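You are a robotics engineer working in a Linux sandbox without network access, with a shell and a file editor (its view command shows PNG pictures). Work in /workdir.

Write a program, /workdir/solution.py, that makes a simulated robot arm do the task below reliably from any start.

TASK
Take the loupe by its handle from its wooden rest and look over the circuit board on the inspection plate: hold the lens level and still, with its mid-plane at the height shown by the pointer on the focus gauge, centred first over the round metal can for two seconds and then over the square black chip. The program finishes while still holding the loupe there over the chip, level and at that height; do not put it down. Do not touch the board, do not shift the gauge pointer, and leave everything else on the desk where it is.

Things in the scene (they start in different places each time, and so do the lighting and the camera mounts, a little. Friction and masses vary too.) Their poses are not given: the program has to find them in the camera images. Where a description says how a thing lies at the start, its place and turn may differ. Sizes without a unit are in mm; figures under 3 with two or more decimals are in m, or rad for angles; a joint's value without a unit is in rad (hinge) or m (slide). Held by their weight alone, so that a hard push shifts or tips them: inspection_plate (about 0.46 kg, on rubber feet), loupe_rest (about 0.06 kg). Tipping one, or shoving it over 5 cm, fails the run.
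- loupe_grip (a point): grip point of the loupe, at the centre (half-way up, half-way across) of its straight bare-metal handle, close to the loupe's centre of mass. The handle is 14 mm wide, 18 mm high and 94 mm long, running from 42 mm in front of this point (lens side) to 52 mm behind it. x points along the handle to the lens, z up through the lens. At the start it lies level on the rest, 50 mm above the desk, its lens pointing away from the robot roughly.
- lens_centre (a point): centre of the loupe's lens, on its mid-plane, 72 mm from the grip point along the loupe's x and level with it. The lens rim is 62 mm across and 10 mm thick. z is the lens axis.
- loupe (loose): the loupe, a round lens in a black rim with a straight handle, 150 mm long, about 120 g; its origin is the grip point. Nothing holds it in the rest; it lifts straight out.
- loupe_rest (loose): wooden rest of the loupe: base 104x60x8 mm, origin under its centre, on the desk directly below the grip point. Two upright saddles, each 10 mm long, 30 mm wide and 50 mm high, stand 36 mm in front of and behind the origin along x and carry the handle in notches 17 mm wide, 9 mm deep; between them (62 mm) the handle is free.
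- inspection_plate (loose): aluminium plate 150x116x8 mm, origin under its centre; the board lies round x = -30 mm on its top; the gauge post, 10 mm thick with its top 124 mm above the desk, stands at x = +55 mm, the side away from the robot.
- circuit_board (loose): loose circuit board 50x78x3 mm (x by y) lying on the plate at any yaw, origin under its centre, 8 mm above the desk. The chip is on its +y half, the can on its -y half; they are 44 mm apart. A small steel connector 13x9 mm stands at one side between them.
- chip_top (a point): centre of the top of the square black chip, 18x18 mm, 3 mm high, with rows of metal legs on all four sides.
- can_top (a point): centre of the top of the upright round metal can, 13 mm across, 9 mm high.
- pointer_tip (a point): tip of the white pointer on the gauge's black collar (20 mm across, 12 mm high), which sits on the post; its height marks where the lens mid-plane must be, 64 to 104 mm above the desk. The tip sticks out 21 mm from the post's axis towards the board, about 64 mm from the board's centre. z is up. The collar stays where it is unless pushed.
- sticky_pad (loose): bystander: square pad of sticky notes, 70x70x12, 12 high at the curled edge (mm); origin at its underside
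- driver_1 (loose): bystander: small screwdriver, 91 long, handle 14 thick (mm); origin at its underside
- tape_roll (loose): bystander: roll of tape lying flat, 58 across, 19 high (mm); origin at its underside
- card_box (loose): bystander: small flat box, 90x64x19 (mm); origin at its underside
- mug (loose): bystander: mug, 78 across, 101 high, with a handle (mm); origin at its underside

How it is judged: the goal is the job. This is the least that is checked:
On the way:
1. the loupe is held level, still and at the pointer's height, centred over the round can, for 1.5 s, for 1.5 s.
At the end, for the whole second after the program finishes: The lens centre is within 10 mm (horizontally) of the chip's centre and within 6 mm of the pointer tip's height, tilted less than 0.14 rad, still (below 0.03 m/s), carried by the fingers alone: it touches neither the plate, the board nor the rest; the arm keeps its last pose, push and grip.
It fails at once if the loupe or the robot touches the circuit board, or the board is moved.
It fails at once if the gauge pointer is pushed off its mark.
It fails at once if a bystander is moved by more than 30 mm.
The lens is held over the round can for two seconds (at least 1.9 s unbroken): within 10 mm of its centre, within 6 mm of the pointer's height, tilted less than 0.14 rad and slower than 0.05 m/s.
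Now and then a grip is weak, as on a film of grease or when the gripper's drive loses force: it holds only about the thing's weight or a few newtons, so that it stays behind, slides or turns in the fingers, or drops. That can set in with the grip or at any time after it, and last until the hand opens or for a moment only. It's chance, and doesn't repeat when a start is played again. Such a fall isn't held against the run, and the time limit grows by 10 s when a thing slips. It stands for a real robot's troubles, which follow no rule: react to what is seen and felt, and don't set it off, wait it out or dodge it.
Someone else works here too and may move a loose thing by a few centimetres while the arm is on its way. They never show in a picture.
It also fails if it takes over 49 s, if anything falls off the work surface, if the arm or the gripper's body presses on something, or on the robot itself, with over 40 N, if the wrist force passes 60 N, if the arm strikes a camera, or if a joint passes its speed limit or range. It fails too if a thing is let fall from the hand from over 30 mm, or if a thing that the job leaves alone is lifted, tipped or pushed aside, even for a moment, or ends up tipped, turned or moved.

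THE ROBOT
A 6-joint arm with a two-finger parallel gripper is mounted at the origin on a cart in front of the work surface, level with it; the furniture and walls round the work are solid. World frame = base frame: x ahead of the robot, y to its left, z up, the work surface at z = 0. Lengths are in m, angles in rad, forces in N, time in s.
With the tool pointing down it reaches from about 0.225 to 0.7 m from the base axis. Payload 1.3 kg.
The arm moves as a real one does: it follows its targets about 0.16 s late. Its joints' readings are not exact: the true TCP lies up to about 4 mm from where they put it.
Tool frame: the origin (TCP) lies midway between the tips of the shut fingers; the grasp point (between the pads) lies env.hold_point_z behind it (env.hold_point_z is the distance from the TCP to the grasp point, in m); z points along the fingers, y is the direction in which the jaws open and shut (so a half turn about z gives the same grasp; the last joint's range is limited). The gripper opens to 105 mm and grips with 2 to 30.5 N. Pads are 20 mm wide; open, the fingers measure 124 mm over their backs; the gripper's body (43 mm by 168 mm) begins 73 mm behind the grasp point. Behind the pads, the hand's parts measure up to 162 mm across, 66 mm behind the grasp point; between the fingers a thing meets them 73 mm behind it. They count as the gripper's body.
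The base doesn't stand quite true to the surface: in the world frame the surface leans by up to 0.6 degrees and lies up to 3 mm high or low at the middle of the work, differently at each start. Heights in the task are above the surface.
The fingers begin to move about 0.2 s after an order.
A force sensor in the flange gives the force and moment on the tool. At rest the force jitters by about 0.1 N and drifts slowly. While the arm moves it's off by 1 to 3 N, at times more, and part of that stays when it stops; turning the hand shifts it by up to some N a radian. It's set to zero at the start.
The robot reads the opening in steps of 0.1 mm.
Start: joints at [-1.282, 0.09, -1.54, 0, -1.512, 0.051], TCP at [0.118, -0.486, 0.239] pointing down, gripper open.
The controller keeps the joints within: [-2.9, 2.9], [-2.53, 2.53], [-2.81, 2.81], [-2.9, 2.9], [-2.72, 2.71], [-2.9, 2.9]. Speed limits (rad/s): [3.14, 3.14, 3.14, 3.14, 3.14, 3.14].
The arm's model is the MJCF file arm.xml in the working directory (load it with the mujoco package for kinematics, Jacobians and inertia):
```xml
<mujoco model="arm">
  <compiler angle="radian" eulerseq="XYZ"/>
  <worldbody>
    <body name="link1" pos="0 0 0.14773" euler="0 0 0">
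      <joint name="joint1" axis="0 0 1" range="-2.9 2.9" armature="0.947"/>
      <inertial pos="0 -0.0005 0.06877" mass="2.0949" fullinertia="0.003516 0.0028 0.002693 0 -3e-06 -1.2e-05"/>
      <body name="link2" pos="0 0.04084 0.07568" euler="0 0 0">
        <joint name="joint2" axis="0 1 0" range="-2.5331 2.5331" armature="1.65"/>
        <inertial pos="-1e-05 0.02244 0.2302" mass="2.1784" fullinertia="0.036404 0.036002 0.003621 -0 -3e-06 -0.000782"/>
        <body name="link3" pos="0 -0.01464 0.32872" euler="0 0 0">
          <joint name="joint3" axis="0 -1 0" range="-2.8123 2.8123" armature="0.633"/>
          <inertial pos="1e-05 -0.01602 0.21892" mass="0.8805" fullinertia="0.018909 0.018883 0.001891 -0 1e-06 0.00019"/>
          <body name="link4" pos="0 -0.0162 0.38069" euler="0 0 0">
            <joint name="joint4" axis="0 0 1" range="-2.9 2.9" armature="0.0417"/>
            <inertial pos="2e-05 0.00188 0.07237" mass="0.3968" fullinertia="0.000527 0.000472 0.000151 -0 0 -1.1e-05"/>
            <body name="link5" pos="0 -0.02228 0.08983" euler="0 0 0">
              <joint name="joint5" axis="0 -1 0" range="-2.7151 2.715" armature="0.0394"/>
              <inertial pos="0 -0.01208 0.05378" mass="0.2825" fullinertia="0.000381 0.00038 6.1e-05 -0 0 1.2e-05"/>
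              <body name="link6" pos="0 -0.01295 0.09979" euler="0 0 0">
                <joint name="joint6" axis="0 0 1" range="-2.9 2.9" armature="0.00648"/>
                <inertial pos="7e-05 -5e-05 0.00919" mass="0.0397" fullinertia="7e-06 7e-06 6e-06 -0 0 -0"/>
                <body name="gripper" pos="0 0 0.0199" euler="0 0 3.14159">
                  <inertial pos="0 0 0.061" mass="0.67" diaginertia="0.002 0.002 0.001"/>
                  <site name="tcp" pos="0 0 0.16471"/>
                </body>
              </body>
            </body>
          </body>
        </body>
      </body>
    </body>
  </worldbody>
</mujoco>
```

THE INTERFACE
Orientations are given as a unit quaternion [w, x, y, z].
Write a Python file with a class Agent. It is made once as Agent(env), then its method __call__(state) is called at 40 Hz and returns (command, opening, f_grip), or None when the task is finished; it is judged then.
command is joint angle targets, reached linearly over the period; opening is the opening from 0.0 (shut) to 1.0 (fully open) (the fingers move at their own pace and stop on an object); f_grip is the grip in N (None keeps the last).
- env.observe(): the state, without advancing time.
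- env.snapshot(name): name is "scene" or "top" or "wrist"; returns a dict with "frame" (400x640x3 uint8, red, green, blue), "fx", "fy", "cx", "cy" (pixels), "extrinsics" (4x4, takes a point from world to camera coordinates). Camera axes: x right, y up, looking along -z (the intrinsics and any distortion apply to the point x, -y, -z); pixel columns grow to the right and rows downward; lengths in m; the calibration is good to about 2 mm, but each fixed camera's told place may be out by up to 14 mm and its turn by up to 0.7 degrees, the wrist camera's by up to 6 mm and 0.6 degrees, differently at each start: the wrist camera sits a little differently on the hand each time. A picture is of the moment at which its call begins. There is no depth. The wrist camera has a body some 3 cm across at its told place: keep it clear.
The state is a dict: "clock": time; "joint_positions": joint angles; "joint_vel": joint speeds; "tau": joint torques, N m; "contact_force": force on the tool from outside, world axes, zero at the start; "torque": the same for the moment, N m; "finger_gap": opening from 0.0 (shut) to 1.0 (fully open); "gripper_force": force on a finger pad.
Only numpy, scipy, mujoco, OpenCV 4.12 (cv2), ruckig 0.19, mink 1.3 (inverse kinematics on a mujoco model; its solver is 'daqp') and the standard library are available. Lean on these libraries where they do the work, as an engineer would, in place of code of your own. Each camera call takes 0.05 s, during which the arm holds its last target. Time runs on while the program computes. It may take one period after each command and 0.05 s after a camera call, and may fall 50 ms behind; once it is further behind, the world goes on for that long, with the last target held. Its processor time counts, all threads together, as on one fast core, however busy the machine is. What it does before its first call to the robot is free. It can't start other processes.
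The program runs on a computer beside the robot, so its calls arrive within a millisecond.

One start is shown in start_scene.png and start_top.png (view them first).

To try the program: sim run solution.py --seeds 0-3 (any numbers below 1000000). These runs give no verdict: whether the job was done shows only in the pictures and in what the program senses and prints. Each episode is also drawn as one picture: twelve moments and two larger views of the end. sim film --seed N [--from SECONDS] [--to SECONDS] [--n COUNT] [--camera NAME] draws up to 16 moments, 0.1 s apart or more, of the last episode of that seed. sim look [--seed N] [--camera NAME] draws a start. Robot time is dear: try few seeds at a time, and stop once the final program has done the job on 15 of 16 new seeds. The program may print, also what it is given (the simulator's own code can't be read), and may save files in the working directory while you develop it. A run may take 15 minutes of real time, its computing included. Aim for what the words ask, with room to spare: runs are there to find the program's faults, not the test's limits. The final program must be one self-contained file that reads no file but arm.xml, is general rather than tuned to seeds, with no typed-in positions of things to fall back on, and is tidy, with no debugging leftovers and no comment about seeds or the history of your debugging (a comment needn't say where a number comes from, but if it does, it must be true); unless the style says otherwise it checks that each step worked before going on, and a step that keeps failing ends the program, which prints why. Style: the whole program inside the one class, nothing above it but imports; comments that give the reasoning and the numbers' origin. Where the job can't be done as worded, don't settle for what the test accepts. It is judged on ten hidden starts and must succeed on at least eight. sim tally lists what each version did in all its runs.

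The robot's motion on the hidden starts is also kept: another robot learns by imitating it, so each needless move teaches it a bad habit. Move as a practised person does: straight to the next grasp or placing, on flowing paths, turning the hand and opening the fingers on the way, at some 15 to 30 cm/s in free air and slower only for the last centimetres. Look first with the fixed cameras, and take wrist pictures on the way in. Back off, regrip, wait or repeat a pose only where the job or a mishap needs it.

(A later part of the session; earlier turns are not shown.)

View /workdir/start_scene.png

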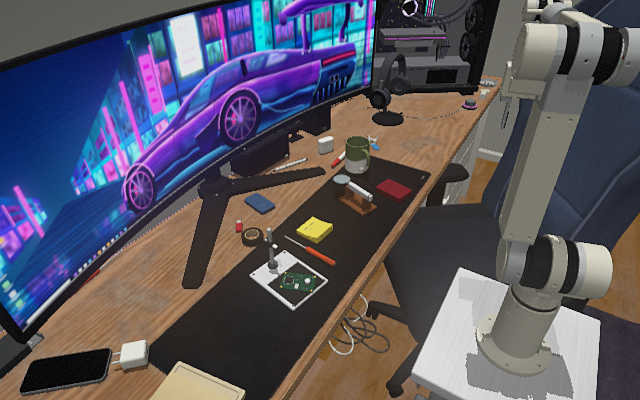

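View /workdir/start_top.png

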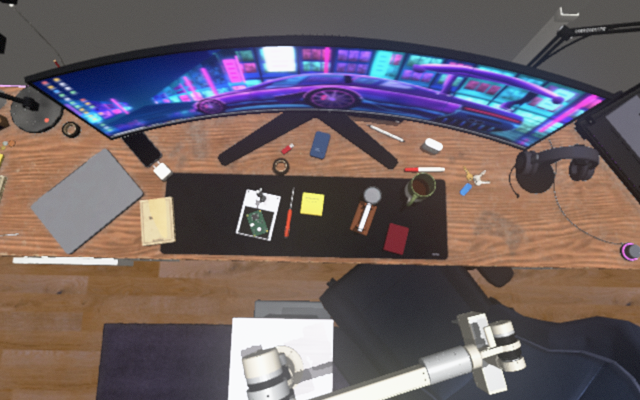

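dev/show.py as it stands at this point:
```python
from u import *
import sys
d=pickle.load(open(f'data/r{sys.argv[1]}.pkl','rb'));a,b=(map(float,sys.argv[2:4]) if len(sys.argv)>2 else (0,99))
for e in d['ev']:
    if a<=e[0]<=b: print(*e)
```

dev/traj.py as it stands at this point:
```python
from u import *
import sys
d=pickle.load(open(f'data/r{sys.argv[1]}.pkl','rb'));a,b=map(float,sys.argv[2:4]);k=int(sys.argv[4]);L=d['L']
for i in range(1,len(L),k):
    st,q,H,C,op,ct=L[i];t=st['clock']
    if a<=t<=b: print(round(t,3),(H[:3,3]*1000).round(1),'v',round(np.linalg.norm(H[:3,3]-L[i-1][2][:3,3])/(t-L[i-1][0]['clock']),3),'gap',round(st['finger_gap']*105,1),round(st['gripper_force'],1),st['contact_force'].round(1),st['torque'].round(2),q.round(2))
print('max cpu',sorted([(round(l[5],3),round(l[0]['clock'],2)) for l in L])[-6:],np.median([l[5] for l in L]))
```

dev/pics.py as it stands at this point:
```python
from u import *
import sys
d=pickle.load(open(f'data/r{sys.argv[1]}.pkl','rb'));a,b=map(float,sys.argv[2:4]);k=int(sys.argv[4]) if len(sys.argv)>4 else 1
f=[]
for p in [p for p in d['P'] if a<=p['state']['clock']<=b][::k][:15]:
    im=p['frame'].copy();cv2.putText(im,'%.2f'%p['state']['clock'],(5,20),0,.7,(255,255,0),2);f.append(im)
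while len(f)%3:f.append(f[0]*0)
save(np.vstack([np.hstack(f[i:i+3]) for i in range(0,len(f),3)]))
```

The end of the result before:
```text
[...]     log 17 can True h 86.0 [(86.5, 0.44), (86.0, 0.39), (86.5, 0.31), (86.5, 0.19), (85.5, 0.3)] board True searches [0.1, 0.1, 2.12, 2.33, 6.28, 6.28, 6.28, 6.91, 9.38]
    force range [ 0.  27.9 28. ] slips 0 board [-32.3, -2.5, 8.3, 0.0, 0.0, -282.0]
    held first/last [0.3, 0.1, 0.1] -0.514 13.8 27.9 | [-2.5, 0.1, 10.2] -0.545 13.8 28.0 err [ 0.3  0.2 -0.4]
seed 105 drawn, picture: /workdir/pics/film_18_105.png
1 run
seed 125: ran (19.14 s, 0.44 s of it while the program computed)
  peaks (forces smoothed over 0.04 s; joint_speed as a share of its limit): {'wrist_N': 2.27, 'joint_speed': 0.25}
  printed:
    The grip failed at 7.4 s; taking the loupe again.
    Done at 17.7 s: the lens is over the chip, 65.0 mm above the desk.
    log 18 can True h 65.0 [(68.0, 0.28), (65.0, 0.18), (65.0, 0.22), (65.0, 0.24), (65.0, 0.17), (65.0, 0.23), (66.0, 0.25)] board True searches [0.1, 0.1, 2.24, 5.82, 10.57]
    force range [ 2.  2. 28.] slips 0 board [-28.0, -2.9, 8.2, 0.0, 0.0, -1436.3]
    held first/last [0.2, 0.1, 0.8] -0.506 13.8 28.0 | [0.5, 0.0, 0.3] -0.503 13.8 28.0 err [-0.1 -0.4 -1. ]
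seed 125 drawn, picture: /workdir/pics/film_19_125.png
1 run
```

```bash
cd /workdir; python dev/show.py 16 4 8.5 | grep -v "fit loupe"; python dev/traj.py 16 4 6.6 4|cut -c1-90; echo; python dev/show.py 17 5.2 9|grep -v plate; python dev/traj.py 17 5 9.5 3|cut -c1-90; echo; python dev/show.py 18 7 11.5|grep -v -e "fit loupe" -e held;  python dev/traj.py 18 7 12 4|cut -c1-90; sim tally | tail -4; python dev/pics.py 16 6.8 8.5; cp dev/m.png dev/m2.png; python dev/pics.py 17 5.2 8.8
```

View /workdir/dev/m.png

View /workdir/dev/m2.png

```text
4.23 held True [-0.1, 0.0, 0.6] -0.502 14.0 2.0
4.43 held True [-0.1, -0.0, 0.5] -0.502 14.0 2.0
4.63 held True [-5.5, 0.0, 8.7] -0.49 14.1 0.1
4.63 recover
5.31 search [493.8, -68.5, 52.9, 0.0, 0.0, 145.3] 0.71
6.26 held True [1.6, -0.0, -0.5] -0.498 13.8 28.0
6.46 held True [1.6, 0.0, -0.5] -0.499 13.8 28.0
6.66 held True [1.6, -0.0, -0.5] -0.499 13.8 28.0
6.86 held True [1.6, -0.0, -0.5] -0.499 13.8 28.0
7.06 held True [1.5, 0.0, -0.2] -0.496 13.8 28.0
7.06 fit plate_edges [540.5, 188.4, 0.1, -0.6, 0.4, 119.8] 0.05
7.06 search [557.9, 201.4, 0.1, 0.0, 0.0, -73.3] 0.29
7.06 fit plate_edges [556.7, 197.8, 5.9, -1.3, -0.7, -95.9] 0.68
7.06 pointer 58.0 0.0 0.0
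7.26 held True [1.5, -0.0, -0.2] -0.496 13.8 28.0
7.26 fit plate_edges [556.5, 198.7, 5.1, -0.3, -0.5, -89.6] 0.72
7.26 fit board_edges [529.2, 199.8, 13.1, 0.5, -0.6, -2331.2] 0.83
7.26 search [530.4, 199.3, 13.1, -0.0, -0.0, -2281.8] 0.42
7.26 fit board_edges [529.0, 199.6, 13.1, 0.1, -0.0, -2328.1] 0.83
7.26 pointer 58.0 0.0 0.0
7.46 held True [1.6, -0.0, -0.4] -0.498 13.8 28.0
7.46 fit plate_edges [554.8, 198.4, 3.8, 1.9, -4.3, -80.8] 0.73
7.46 fit board_edges [528.2, 201.3, 11.7, 6.2, 0.2, -2336.6] 0.69
7.46 search [528.7, 200.7, 11.7, -0.0, -0.0, -2355.7] 0.67
7.46 fit board_edges [528.1, 201.2, 11.7, 0.2, 0.4, -2336.1] 0.67
7.46 pointer 83.5 0.2 0.07
7.66 held True [1.6, -0.0, -0.4] -0.497 13.8 28.0
7.66 fit plate_edges [553.6, 199.3, 4.0, 3.8, -2.7, -76.1] 0.48
7.66 search [554.8, 200.4, 3.8, 0.0, 0.0, -80.8] 0.76
7.66 fit plate_edges [553.8, 201.3, 3.9, 2.8, -3.3, -75.0] 0.73
7.66 fit board_edges [527.2, 201.2, 11.8, 5.6, 1.7, -2331.3] 0.65
7.66 search [527.7, 201.4, 11.8, -0.0, -0.0, -2349.8] 0.66
7.66 fit board_edges [527.2, 201.1, 11.8, 0.2, 0.3, -2329.1] 0.69
7.66 pointer 83.0 0.12 0.04
7.86 held True [1.5, -0.0, -0.5] -0.498 13.8 28.0
7.86 fit plate_edges [553.3, 201.2, 3.0, 1.3, -3.5, -74.7] 0.73
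7.86 fit board_edges [526.3, 201.8, 11.0, 4.9, -0.3, -2321.5] 0.62
7.86 search [527.1, 201.3, 10.9, -0.0, -0.0, -2349.6] 0.66
7.86 fit board_edges [526.8, 201.2, 11.0, 0.2, 0.1, -2336.0] 0.65
7.86 pointer 83.0 0.12 0.04
8.06 held True [1.6, 1.1, -0.5] -0.499 13.8 28.0
8.06 fit plate_edges [552.7, 198.0, 6.2, 2.3, -1.2, -65.3] 0.64
8.06 search [553.3, 199.2, 3.0, 0.0, 0.0, -74.7] 0.33
8.06 fit plate_edges [552.7, 198.0, 6.1, 2.2, -1.1, -65.3] 0.64
8.26 held True [1.5, -0.0, -0.2] -0.496 13.8 28.0
8.26 fit plate_edges [553.0, 197.6, 1.6, -4.0, -5.5, -83.6] 0.98
8.26 pointer 84.0 0.11 0.02
8.46 held True [1.5, -0.0, -0.3] -0.497 13.8 28.0
8.46 fit plate_edges [553.4, 196.3, 1.7, 4.0, -8.2, -82.4] 0.95
8.46 pointer 82.0 0.12 0.07
4.033 [494.8 -67.8  53.2] v 0.015 gap 45.1 0.0 [ 2.1 -0.3  0.2] [-0.06  0.24  0.09] [-0.17
4.133 [495.1 -67.9  52.7] v 0.003 gap 25.3 0.0 [ 2.6 -0.2  0.9] [-0.07  0.22  0.08] [-0.17
4.233 [495.2 -68.   52.6] v 0.002 gap 14.0 2.0 [ 1.7 -0.1  2.4] [0.01 0.18 0.09] [-0.17 -0
4.383 [495.2 -68.   52.5] v 0.001 gap 14.0 2.0 [1.7 0.4 3.3] [0.06 0.12 0.13] [-0.17 -0.07
4.533 [493.4 -67.7  55.2] v 0.054 gap 14.1 0.0 [2.1 0.1 0.1] [-0.05  0.24  0.08] [-0.17 -0
4.633 [494.4 -68.   62.4] v 0.083 gap 14.1 0.1 [ 2.   0.1 -0.7] [-0.    0.26  0.1 ] [-0.17
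4.783 [495.7 -68.5  77.9] v 0.117 gap 14.1 0.1 [ 2.8  0.7 -0. ] [0.01 0.26 0.12] [-0.17 -0
4.883 [496.1 -68.7  93.3] v 0.171 gap 14.1 0.0 [ 3.8 -0.4  0.2] [-0.05  0.23  0.12] [-0.17
4.983 [496.8 -69.  110.1] v 0.158 gap 28.2 0.0 [ 2.4 -1.3  0.2] [-0.01  0.21  0.08] [-0.17
5.083 [497.1 -69.3 121.9] v 0.091 gap 46.1 0.0 [2.8 0.5 0.3] [-0.02  0.19  0.08] [-0.17 -0
5.183 [496.5 -69.2 124.1] v 0.018 gap 49.6 0.0 [ 3.8  0.1 -0. ] [-0.04  0.3   0.14] [-0.17
5.383 [495.4 -69.1 111.3] v 0.104 gap 50.0 0.0 [ 3.6 -0.2  0.2] [-0.04  0.22  0.11] [-0.17
5.483 [494.  -68.4 101.7] v 0.099 gap 50.0 0.0 [ 2.6 -1.1  0.7] [-0.04  0.21  0.11] [-0.17
5.633 [492.2 -67.9  87.6] v 0.083 gap 50.0 0.0 [2.1 0.1 0.7] [-0.05  0.23  0.09] [-0.18 -0
5.783 [492.4 -68.3  70.8] v 0.13 gap 50.0 0.0 [ 3.  -1.2  0.1] [-0.06  0.21  0.09] [-0.18 
5.883 [491.4 -68.3  58.3] v 0.11 gap 50.0 0.0 [ 3.  -0.6  1.5] [-0.07  0.24  0.08] [-0.18 
5.983 [491.5 -68.3  51.3] v 0.042 gap 50.0 0.0 [2.2 0.4 0.6] [-0.07  0.26  0.07] [-0.18 -0
6.083 [492.4 -68.5  50.6] v 0.009 gap 40.8 0.0 [ 2.9 -0.4  1.2] [-0.08  0.22  0.09] [-0.18
6.183 [492.8 -68.6  50.8] v 0.003 gap 19.8 0.0 [ 2.8 -0.1  1. ] [-0.07  0.22  0.08] [-0.18
6.333 [492.8 -68.6  50.8] v 0.0 gap 13.8 28.0 [ 2.7 -0.2  0.3] [-0.06  0.25  0.09] [-0.18 
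6.433 [492.6 -68.4  50.8] v 0.011 gap 13.8 28.0 [ 3.1 -0.4 -0.9] [-0.06  0.25  0.08] [-0.1
6.583 [492.5 -68.5  57.8] v 0.079 gap 13.8 28.0 [ 3.5  0.3 -1. ] [-0.07  0.36  0.11] [-0.1
max cpu [(0.044, 8.06), (0.045, 7.46), (0.046, 7.86), (0.047, 7.26), (0.068, 7.66), (0.548

5.28 fit loupe_edges [519.3, -133.7, 156.0, 0.2, -2.3, -219.3] 0.99
5.28 held True [0.2, 0.1, 0.4] -0.513 13.8 27.9
5.47 fit loupe_edges [521.1, -81.9, 147.6, -5.3, -98.1, -119.0] 0.06
5.47 fit loupe_edges [522.8, -82.8, 143.1, -6.7, -115.2, -120.5] 0.05
5.47 fit loupe_edges [524.7, -83.8, 140.6, -1.5, -29.7, -123.7] 0.06
5.47 fit loupe_edges [532.5, -84.2, 159.6, 27.8, 414.4, -120.9] 0.08
5.47 fit loupe_edges [522.7, -82.2, 142.8, -9.7, -156.0, -118.5] 0.07
5.47 fit loupe_edges [517.3, -81.8, 143.3, 14.2, 195.2, -121.0] 0.07
5.47 fit loupe_edges [548.8, -84.5, 80.8, 29.8, 526.1, -131.3] 0.18
5.47 held False [0.2, 0.1, 0.4] -0.513 16.6 0.0
5.47 recover
5.67 held False [0.2, 0.1, 0.4] -0.513 4.5 0.0
6.28 search [522.5, 75.5, 13.1, 0.0, 0.0, 886.1] 0.63
6.28 fit loupe_edges [521.6, 75.7, 11.6, 9.5, -5.2, 904.0] 1.0
6.28 search [519.5, 72.5, 33.1, 0.0, 0.0, 886.1] 0.58
6.28 fit loupe_edges [521.4, 75.5, 13.4, 4.1, 6.9, 903.5] 1.0
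6.28 search [513.5, 69.5, 53.1, 0.0, 0.0, 886.1] 0.45
6.28 fit loupe_edges [521.2, 75.3, 15.2, -0.3, 20.6, 902.6] 1.0
6.91 search [521.6, 75.7, 11.6, 0.0, 0.0, 904.0] 0.66
6.91 fit loupe_edges [521.6, 75.7, 11.2, 9.7, -7.6, 904.2] 1.0
7.11 fit loupe_edges [521.8, 75.9, 11.2, 10.6, -6.3, 904.5] 1.0
7.31 fit loupe_edges [521.5, 75.7, 11.0, 0.7, -10.0, 907.6] 0.99
7.51 fit loupe_edges [522.2, 75.0, 8.1, -17.1, -44.6, 914.4] 1.0
7.71 fit loupe_edges [523.0, 74.4, 7.5, -15.5, -54.4, 919.5] 0.94
7.91 fit loupe_edges [522.6, 74.2, 9.7, -5.8, -31.1, 916.0] 0.89
8.38 fit loupe_edges [523.4, 73.0, 12.3, -1.2, -4.4, 918.1] 0.96
8.38 held True [-2.4, 0.0, 9.9] -0.548 13.8 31.0
8.58 fit loupe_edges [522.8, 72.2, 12.4, -1.6, -1.6, 918.3] 0.98
8.58 held True [-2.4, 0.0, 9.9] -0.546 13.8 29.2
8.78 fit loupe_edges [520.6, 71.9, 20.9, -0.9, 4.9, 919.8] 0.99
8.78 held True [-2.4, 0.0, 10.0] -0.548 13.8 28.0
8.98 fit loupe_edges [519.4, 72.5, 41.0, 0.5, 5.7, 920.2] 0.99
8.98 held True [-2.4, -0.0, 9.9] -0.548 13.8 28.0
5.05 [ 515.4 -181.5  157.4] v 0.171 gap 13.8 27.9 [-8.3 -0.5 -4.8] [ 0.2   0.09 -0.24] [-0
5.175 [ 517.  -155.8  156.2] v 0.216 gap 13.8 27.9 [-8.3  1.7 -3.1] [ 0.26  0.06 -0.2 ] [-
5.25 [ 518.5 -139.5  156.2] v 0.232 gap 13.8 27.9 [-8.5 -0.6 -5.7] [ 0.18  0.02 -0.26] [-0
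5.375 [ 520.6 -107.8  156.6] v 0.249 gap 15.7 0.3 [-9.7 -1.1 -3.7] [ 0.27 -0.07 -0.19] [-0
5.45 [521.2 -89.9 157.2] v 0.247 gap 16.6 0.0 [-10.2  -2.4  -5.3] [ 0.21 -0.04 -0.25] [-0.
5.575 [520.2 -57.3 157.2] v 0.253 gap 16.7 0.0 [-7.8 -3.1 -4.1] [ 0.26  0.01 -0.2 ] [ 0.02
5.65 [518.8 -39.6 157.2] v 0.241 gap 7.6 0.0 [-9.6 -1.9 -4.9] [ 0.19 -0.07 -0.25] [ 0.05 -
5.775 [518.  -10.4 157.3] v 0.21 gap 0.5 0.0 [-9.4 -2.2 -3.3] [ 0.24 -0.05 -0.21] [ 0.08 -
5.85 [517.9   3.2 157. ] v 0.178 gap 0.4 0.0 [-8.3 -3.4 -3.5] [ 0.18 -0.02 -0.25] [ 0.1  -
5.925 [518.1  15.8 157. ] v 0.162 gap 0.4 0.0 [-9.3 -3.6 -3.7] [ 0.19 -0.05 -0.24] [ 0.11 
6.0 [517.8  26.7 156.9] v 0.136 gap 9.7 0.0 [-9.7 -5.3 -4.2] [ 0.26 -0.04 -0.27] [ 0.12 -0
6.075 [517.2  35.3 156.5] v 0.104 gap 25.1 0.0 [-9.  -3.2 -3.7] [ 0.21 -0.01 -0.23] [ 0.13
6.15 [516.8  41.4 156.1] v 0.07 gap 41.6 0.0 [-9.3 -3.7 -2.5] [ 0.19 -0.04 -0.24] [ 0.13 -
6.225 [516.6  44.8 155.7] v 0.033 gap 48.3 0.0 [-8.7 -4.3 -4.3] [ 0.23  0.01 -0.24] [ 0.13
6.908 [516.7  45.7 155. ] v 0.001 gap 50.0 0.0 [-9.  -4.9 -3.8] [ 0.24 -0.01 -0.27] [ 0.13
7.033 [516.7  45.8 154.6] v 0.008 gap 50.0 0.0 [-9.1 -4.3 -3.7] [ 0.21 -0.   -0.26] [ 0.13
7.108 [518.1  47.2 153.8] v 0.04 gap 48.4 0.0 [-9.9 -5.7 -2.5] [ 0.2  -0.07 -0.28] [ 0.13 
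7.233 [519.   53.8 144.2] v 0.127 gap 37.1 0.0 [-9.9 -4.5 -2.4] [ 0.17 -0.07 -0.27] [ 0.12
7.308 [519.   59.7 133.6] v 0.179 gap 36.3 0.0 [-8.7 -5.3 -3.1] [ 0.19 -0.07 -0.26] [ 0.09
7.433 [519.5  67.8 111. ] v 0.18 gap 36.0 0.0 [-8.7 -6.3 -1.7] [ 0.22 -0.06 -0.26] [ 0.07 
7.508 [518.9  70.3  95.8] v 0.216 gap 36.0 0.0 [-9.2 -6.  -2.5] [ 0.17 -0.06 -0.25] [ 0.04
7.633 [517.9  71.   71.5] v 0.163 gap 36.0 0.0 [-9.1 -6.3 -4. ] [ 0.17  0.   -0.24] [ 0.02
7.708 [517.9  71.   61.2] v 0.126 gap 36.0 0.0 [-8.8 -8.3 -4. ] [ 0.2  -0.05 -0.27] [-0.02
7.833 [518.5  70.3  49.6] v 0.071 gap 36.0 0.0 [-9.6 -8.3 -3.2] [ 0.2  -0.1  -0.29] [-0.04
7.908 [518.9  70.2  44.2] v 0.076 gap 36.0 0.0 [-7.2 -8.  -3.2] [ 0.19 -0.06 -0.26] [-0.06
8.033 [519.8  69.3  33. ] v 0.09 gap 36.0 0.0 [-7.4 -9.2 -3. ] [ 0.16 -0.07 -0.24] [-0.06 
8.108 [519.9  69.   26.2] v 0.092 gap 36.0 0.0 [ -7.3 -10.9  -4. ] [ 0.19 -0.06 -0.28] [-0
8.183 [520.   69.2  21.6] v 0.023 gap 36.0 10.5 [-19.2 -17.5  17.4] [0.55 0.73 0.05] [-0.0
8.258 [521.6  69.9  21.9] v 0.029 gap 31.1 2.6 [-9.7 -9.4  0.7] [ 0.55 -0.01 -0.11] [-0.06
8.333 [521.4  70.7  22. ] v 0.017 gap 16.7 2.8 [-10.7  -8.9   2.4] [ 0.88 -0.06 -0.06] [-0
8.458 [521.5  70.3  22. ] v 0.003 gap 13.8 30.5 [-6.2 -7.  -0. ] [ 0.94 -0.57 -0.24] [-0.0
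8.533 [521.4  70.1  22. ] v 0.004 gap 13.8 30.3 [-4.7 -6.8  0.5] [ 1.01 -0.75 -0.31] [-0.0
8.658 [518.9  69.6  23.5] v 0.032 gap 13.8 28.0 [ -8.2 -10.5  -4.8] [ 0.11  0.05 -0.25] [-
8.733 [518.8  69.5  27.4] v 0.056 gap 13.8 28.0 [ -8.5 -10.5  -5.4] [ 0.08  0.02 -0.24] [-
8.858 [518.2  69.6  36.6] v 0.079 gap 13.8 28.0 [-7.9 -9.1 -3.8] [ 0.06  0.04 -0.21] [-0.0
8.933 [517.7  69.9  43.8] v 0.106 gap 13.8 28.0 [-7.5 -9.9 -5.7] [ 0.09  0.06 -0.25] [-0.0
9.058 [518.4  70.3  64.5] v 0.184 gap 13.8 28.0 [ -7.4 -11.   -4.6] [ 0.13  0.02 -0.25] [-
9.133 [519.5  70.3  78.3] v 0.176 gap 13.8 28.0 [ -8.6 -10.2  -5.7] [ 0.09 -0.   -0.25] [-
9.258 [519.3  70.3 101.3] v 0.187 gap 13.8 28.0 [ -8.8 -10.7  -4.5] [ 0.13  0.04 -0.26] [-
9.333 [519.6  70.3 114.6] v 0.169 gap 13.8 28.0 [ -7.6 -10.   -5.8] [ 0.06  0.02 -0.24] [-
9.458 [516.7  72.4 135.9] v 0.172 gap 13.8 28.0 [-6.8 -9.2 -6. ] [ 0.04  0.11 -0.21] [-0.0
max cpu [(0.033, 2.12), (0.033, 6.91), (0.036, 2.33), (0.04, 9.38), (0.476, 0.0), (0.598, 

7.02 fit plate_edges [482.8, 121.9, 0.8, 4.9, -2.8, 214.1] 0.96
7.22 fit plate_edges [482.9, 121.9, 0.8, 6.3, -3.6, 214.0] 0.97
7.42 recover
8.42 fit rest_edges [567.4, -191.4, 0.3, 0.2, -0.2, -298.3] 0.57
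8.62 fit rest_edges [567.7, -190.8, 0.2, 1.2, -0.1, -298.4] 0.5
8.82 fit rest_edges [568.9, -189.3, 0.3, 0.1, -0.1, -300.7] 0.53
10.57 search [568.7, -191.0, 50.5, 0.0, 0.0, -293.3] 0.7
7.117 [366.   89.4  68. ] v 0.01 gap 14.0 2.0 [-4.9  0.8 -3. ] [-0.08  0.42 -0.  ] [ 0.34 
7.217 [365.6  89.4  67.3] v 0.006 gap 14.0 2.0 [-4.7  1.1 -2.2] [-0.08  0.43  0.  ] [ 0.34
7.367 [365.4  89.4  66.9] v 0.002 gap 14.0 2.0 [-4.7  1.2 -2.8] [-0.09  0.44  0.01] [ 0.34
7.517 [364.2  88.8  64.6] v 0.033 gap 14.0 2.0 [-5.7  0.4 -2.5] [-0.09  0.45  0.02] [ 0.33
7.617 [363.8  87.9  63.9] v 0.012 gap 14.0 2.0 [-4.8  1.4 -1.8] [-0.06  0.37  0.01] [ 0.31
7.767 [369.7  86.   69.5] v 0.1 gap 14.0 2.0 [-5.1  0.9 -3.8] [-0.07  0.47  0.04] [ 0.28 -
7.917 [388.1  78.3  78.9] v 0.177 gap 14.0 2.0 [-5.6  2.  -1.9] [-0.07  0.38  0.01] [ 0.21
8.017 [404.1  68.6  83.8] v 0.221 gap 14.0 2.0 [-6.2  1.3 -3. ] [-0.04  0.46  0.04] [ 0.14
8.167 [432.7  44.7  94.7] v 0.259 gap 14.0 2.0 [-5.1  1.6 -2.8] [-0.    0.47  0.05] [ 0.08
8.317 [461.6  13.6 117.2] v 0.353 gap 14.0 2.0 [-3.8  0.6 -5.3] [-0.06  0.33 -0.02] [ 0.  
8.417 [478.8  -8.4 133.5] v 0.336 gap 14.0 2.0 [-4.5  3.  -2.6] [0.03 0.43 0.03] [-0.07 -0
8.567 [503.7 -46.8 151.5] v 0.295 gap 14.0 2.0 [-4.4  2.  -2.3] [0.08 0.43 0.04] [-0.13 -0
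8.717 [523.7 -88.7 155.2] v 0.304 gap 14.0 2.0 [-2.3  0.9 -3. ] [-0.02  0.37 -0.03] [-0.19
8.817 [ 534.5 -115.   155. ] v 0.294 gap 14.0 2.0 [-4.4  1.9 -1.7] [0.1  0.42 0.01] [-0.25
8.967 [ 550.9 -154.4  154.9] v 0.25 gap 14.0 2.0 [-4.1  0.2 -2.1] [0.1  0.43 0.  ] [-0.27 
9.117 [ 563.9 -182.3  153.1] v 0.153 gap 14.0 2.0 [-2.7  0.2 -2. ] [ 0.05  0.37 -0.04] [-0
9.217 [ 567.2 -189.8  145.9] v 0.119 gap 14.0 2.0 [-4.8  0.4 -1.7] [ 0.07  0.43 -0.01] [-0
9.367 [ 568.9 -191.   124.4] v 0.166 gap 14.0 2.0 [-2.7  0.8 -1.2] [0.12 0.39 0.02] [-0.28
9.517 [ 568.4 -190.7   96.6] v 0.196 gap 14.0 2.0 [-3.7  0.9 -4.4] [0.13 0.45 0.01] [-0.28
9.617 [ 568.3 -190.6   79.4] v 0.172 gap 14.0 2.0 [-2.9  0.1 -2.5] [0.12 0.39 0.01] [-0.28
9.767 [ 567.3 -190.3   57.1] v 0.108 gap 14.0 2.0 [-3.3  0.5 -3.8] [0.12 0.42 0.01] [-0.28
9.917 [ 567.9 -190.6   51.5] v 0.016 gap 13.8 28.0 [-3.2  1.4 -2.7] [0.12 0.39 0.02] [-0.2
10.017 [ 568.3 -190.7   51.7] v 0.003 gap 13.8 28.0 [-3.4  1.2 -2.3] [0.13 0.4  0.01] [-0.
10.117 [ 568.5 -190.8   51.9] v 0.01 gap 15.4 0.0 [-3.3  1.4 -1.6] [0.09 0.29 0.01] [-0.28
10.217 [ 568.7 -190.9   52.1] v 0.007 gap 33.1 0.0 [-3.5  0.5 -0.6] [0.07 0.25 0.01] [-0.2
10.317 [ 568.6 -190.9   52. ] v 0.003 gap 47.6 0.0 [-3.4  0.8 -0.6] [0.07 0.28 0.01] [-0.2
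10.417 [ 568.6 -190.9   52. ] v 0.002 gap 49.7 0.0 [-4.   1.3 -1. ] [0.08 0.29 0.  ] [-0.2
10.567 [ 568.7 -190.9   52. ] v 0.001 gap 50.0 0.0 [-4.1  1.3 -0.8] [0.08 0.28 0.01] [-0.2
10.717 [ 568.8 -191.1   52.1] v 0.008 gap 50.0 0.0 [-3.6  0.9 -1.1] [0.09 0.28 0.  ] [-0.2
10.817 [ 568.7 -191.2   51.1] v 0.024 gap 50.0 0.0 [-3.2  1.  -0.7] [0.08 0.26 0.02] [-0.2
10.917 [ 567.9 -191.    49.6] v 0.006 gap 40.8 0.0 [-2.9  1.6 -0.7] [0.1  0.28 0.02] [-0.2
11.017 [ 568.2 -191.1   49.8] v 0.001 gap 19.8 0.0 [-2.8  1.3 -0.7] [0.09 0.28 0.01] [-0.2
11.167 [ 568.2 -191.1   49.8] v 0.0 gap 13.8 28.0 [-2.7  1.2 -1.3] [0.11 0.29 0.01] [-0.28
11.267 [ 568.  -191.    49.9] v 0.01 gap 13.8 28.0 [-2.8  1.6 -2.9] [0.14 0.42 0.01] [-0.2
11.417 [ 567.  -190.8   56.3] v 0.063 gap 13.8 28.0 [-2.5  1.7 -2.7] [0.14 0.42 0.  ] [-0.
11.567 [ 568.4 -191.3   69. ] v 0.094 gap 13.8 28.0 [-4.2  0.9 -3. ] [0.14 0.45 0.01] [-0.
11.667 [ 568.9 -191.4   80.5] v 0.131 gap 13.8 28.0 [-3.4  0.9 -3.5] [ 0.11  0.44 -0.01] [
11.817 [ 567.6 -185.7  107.7] v 0.2 gap 13.8 28.0 [-2.5  0.4 -3.4] [0.07 0.32 0.  ] [-0.24
11.967 [ 559.9 -169.   137. ] v 0.25 gap 13.8 28.0 [-3.3  0.7 -2.3] [0.11 0.4  0.01] [-0.1
max cpu [(0.015, 6.22), (0.016, 14.49), (0.034, 2.24), (0.037, 10.57), (0.04, 5.82), (0.56
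version 7, dev/logged.py: 1 runs, on seeds 200; peak wrist force 2 N, highest fall 0 mm, largest shift of a thing to be left alone 0 mm
version 8, dev/logged.py: 1 runs, on seeds 105; peak wrist force 18 N, highest fall 114 mm, largest shift of a thing to be left alone 12 mm
version 9, dev/logged.py: 1 runs, on seeds 125; peak wrist force 2 N, highest fall 0 mm, largest shift of a thing to be left alone 0 mm
The program as it stands hasn't run.
```

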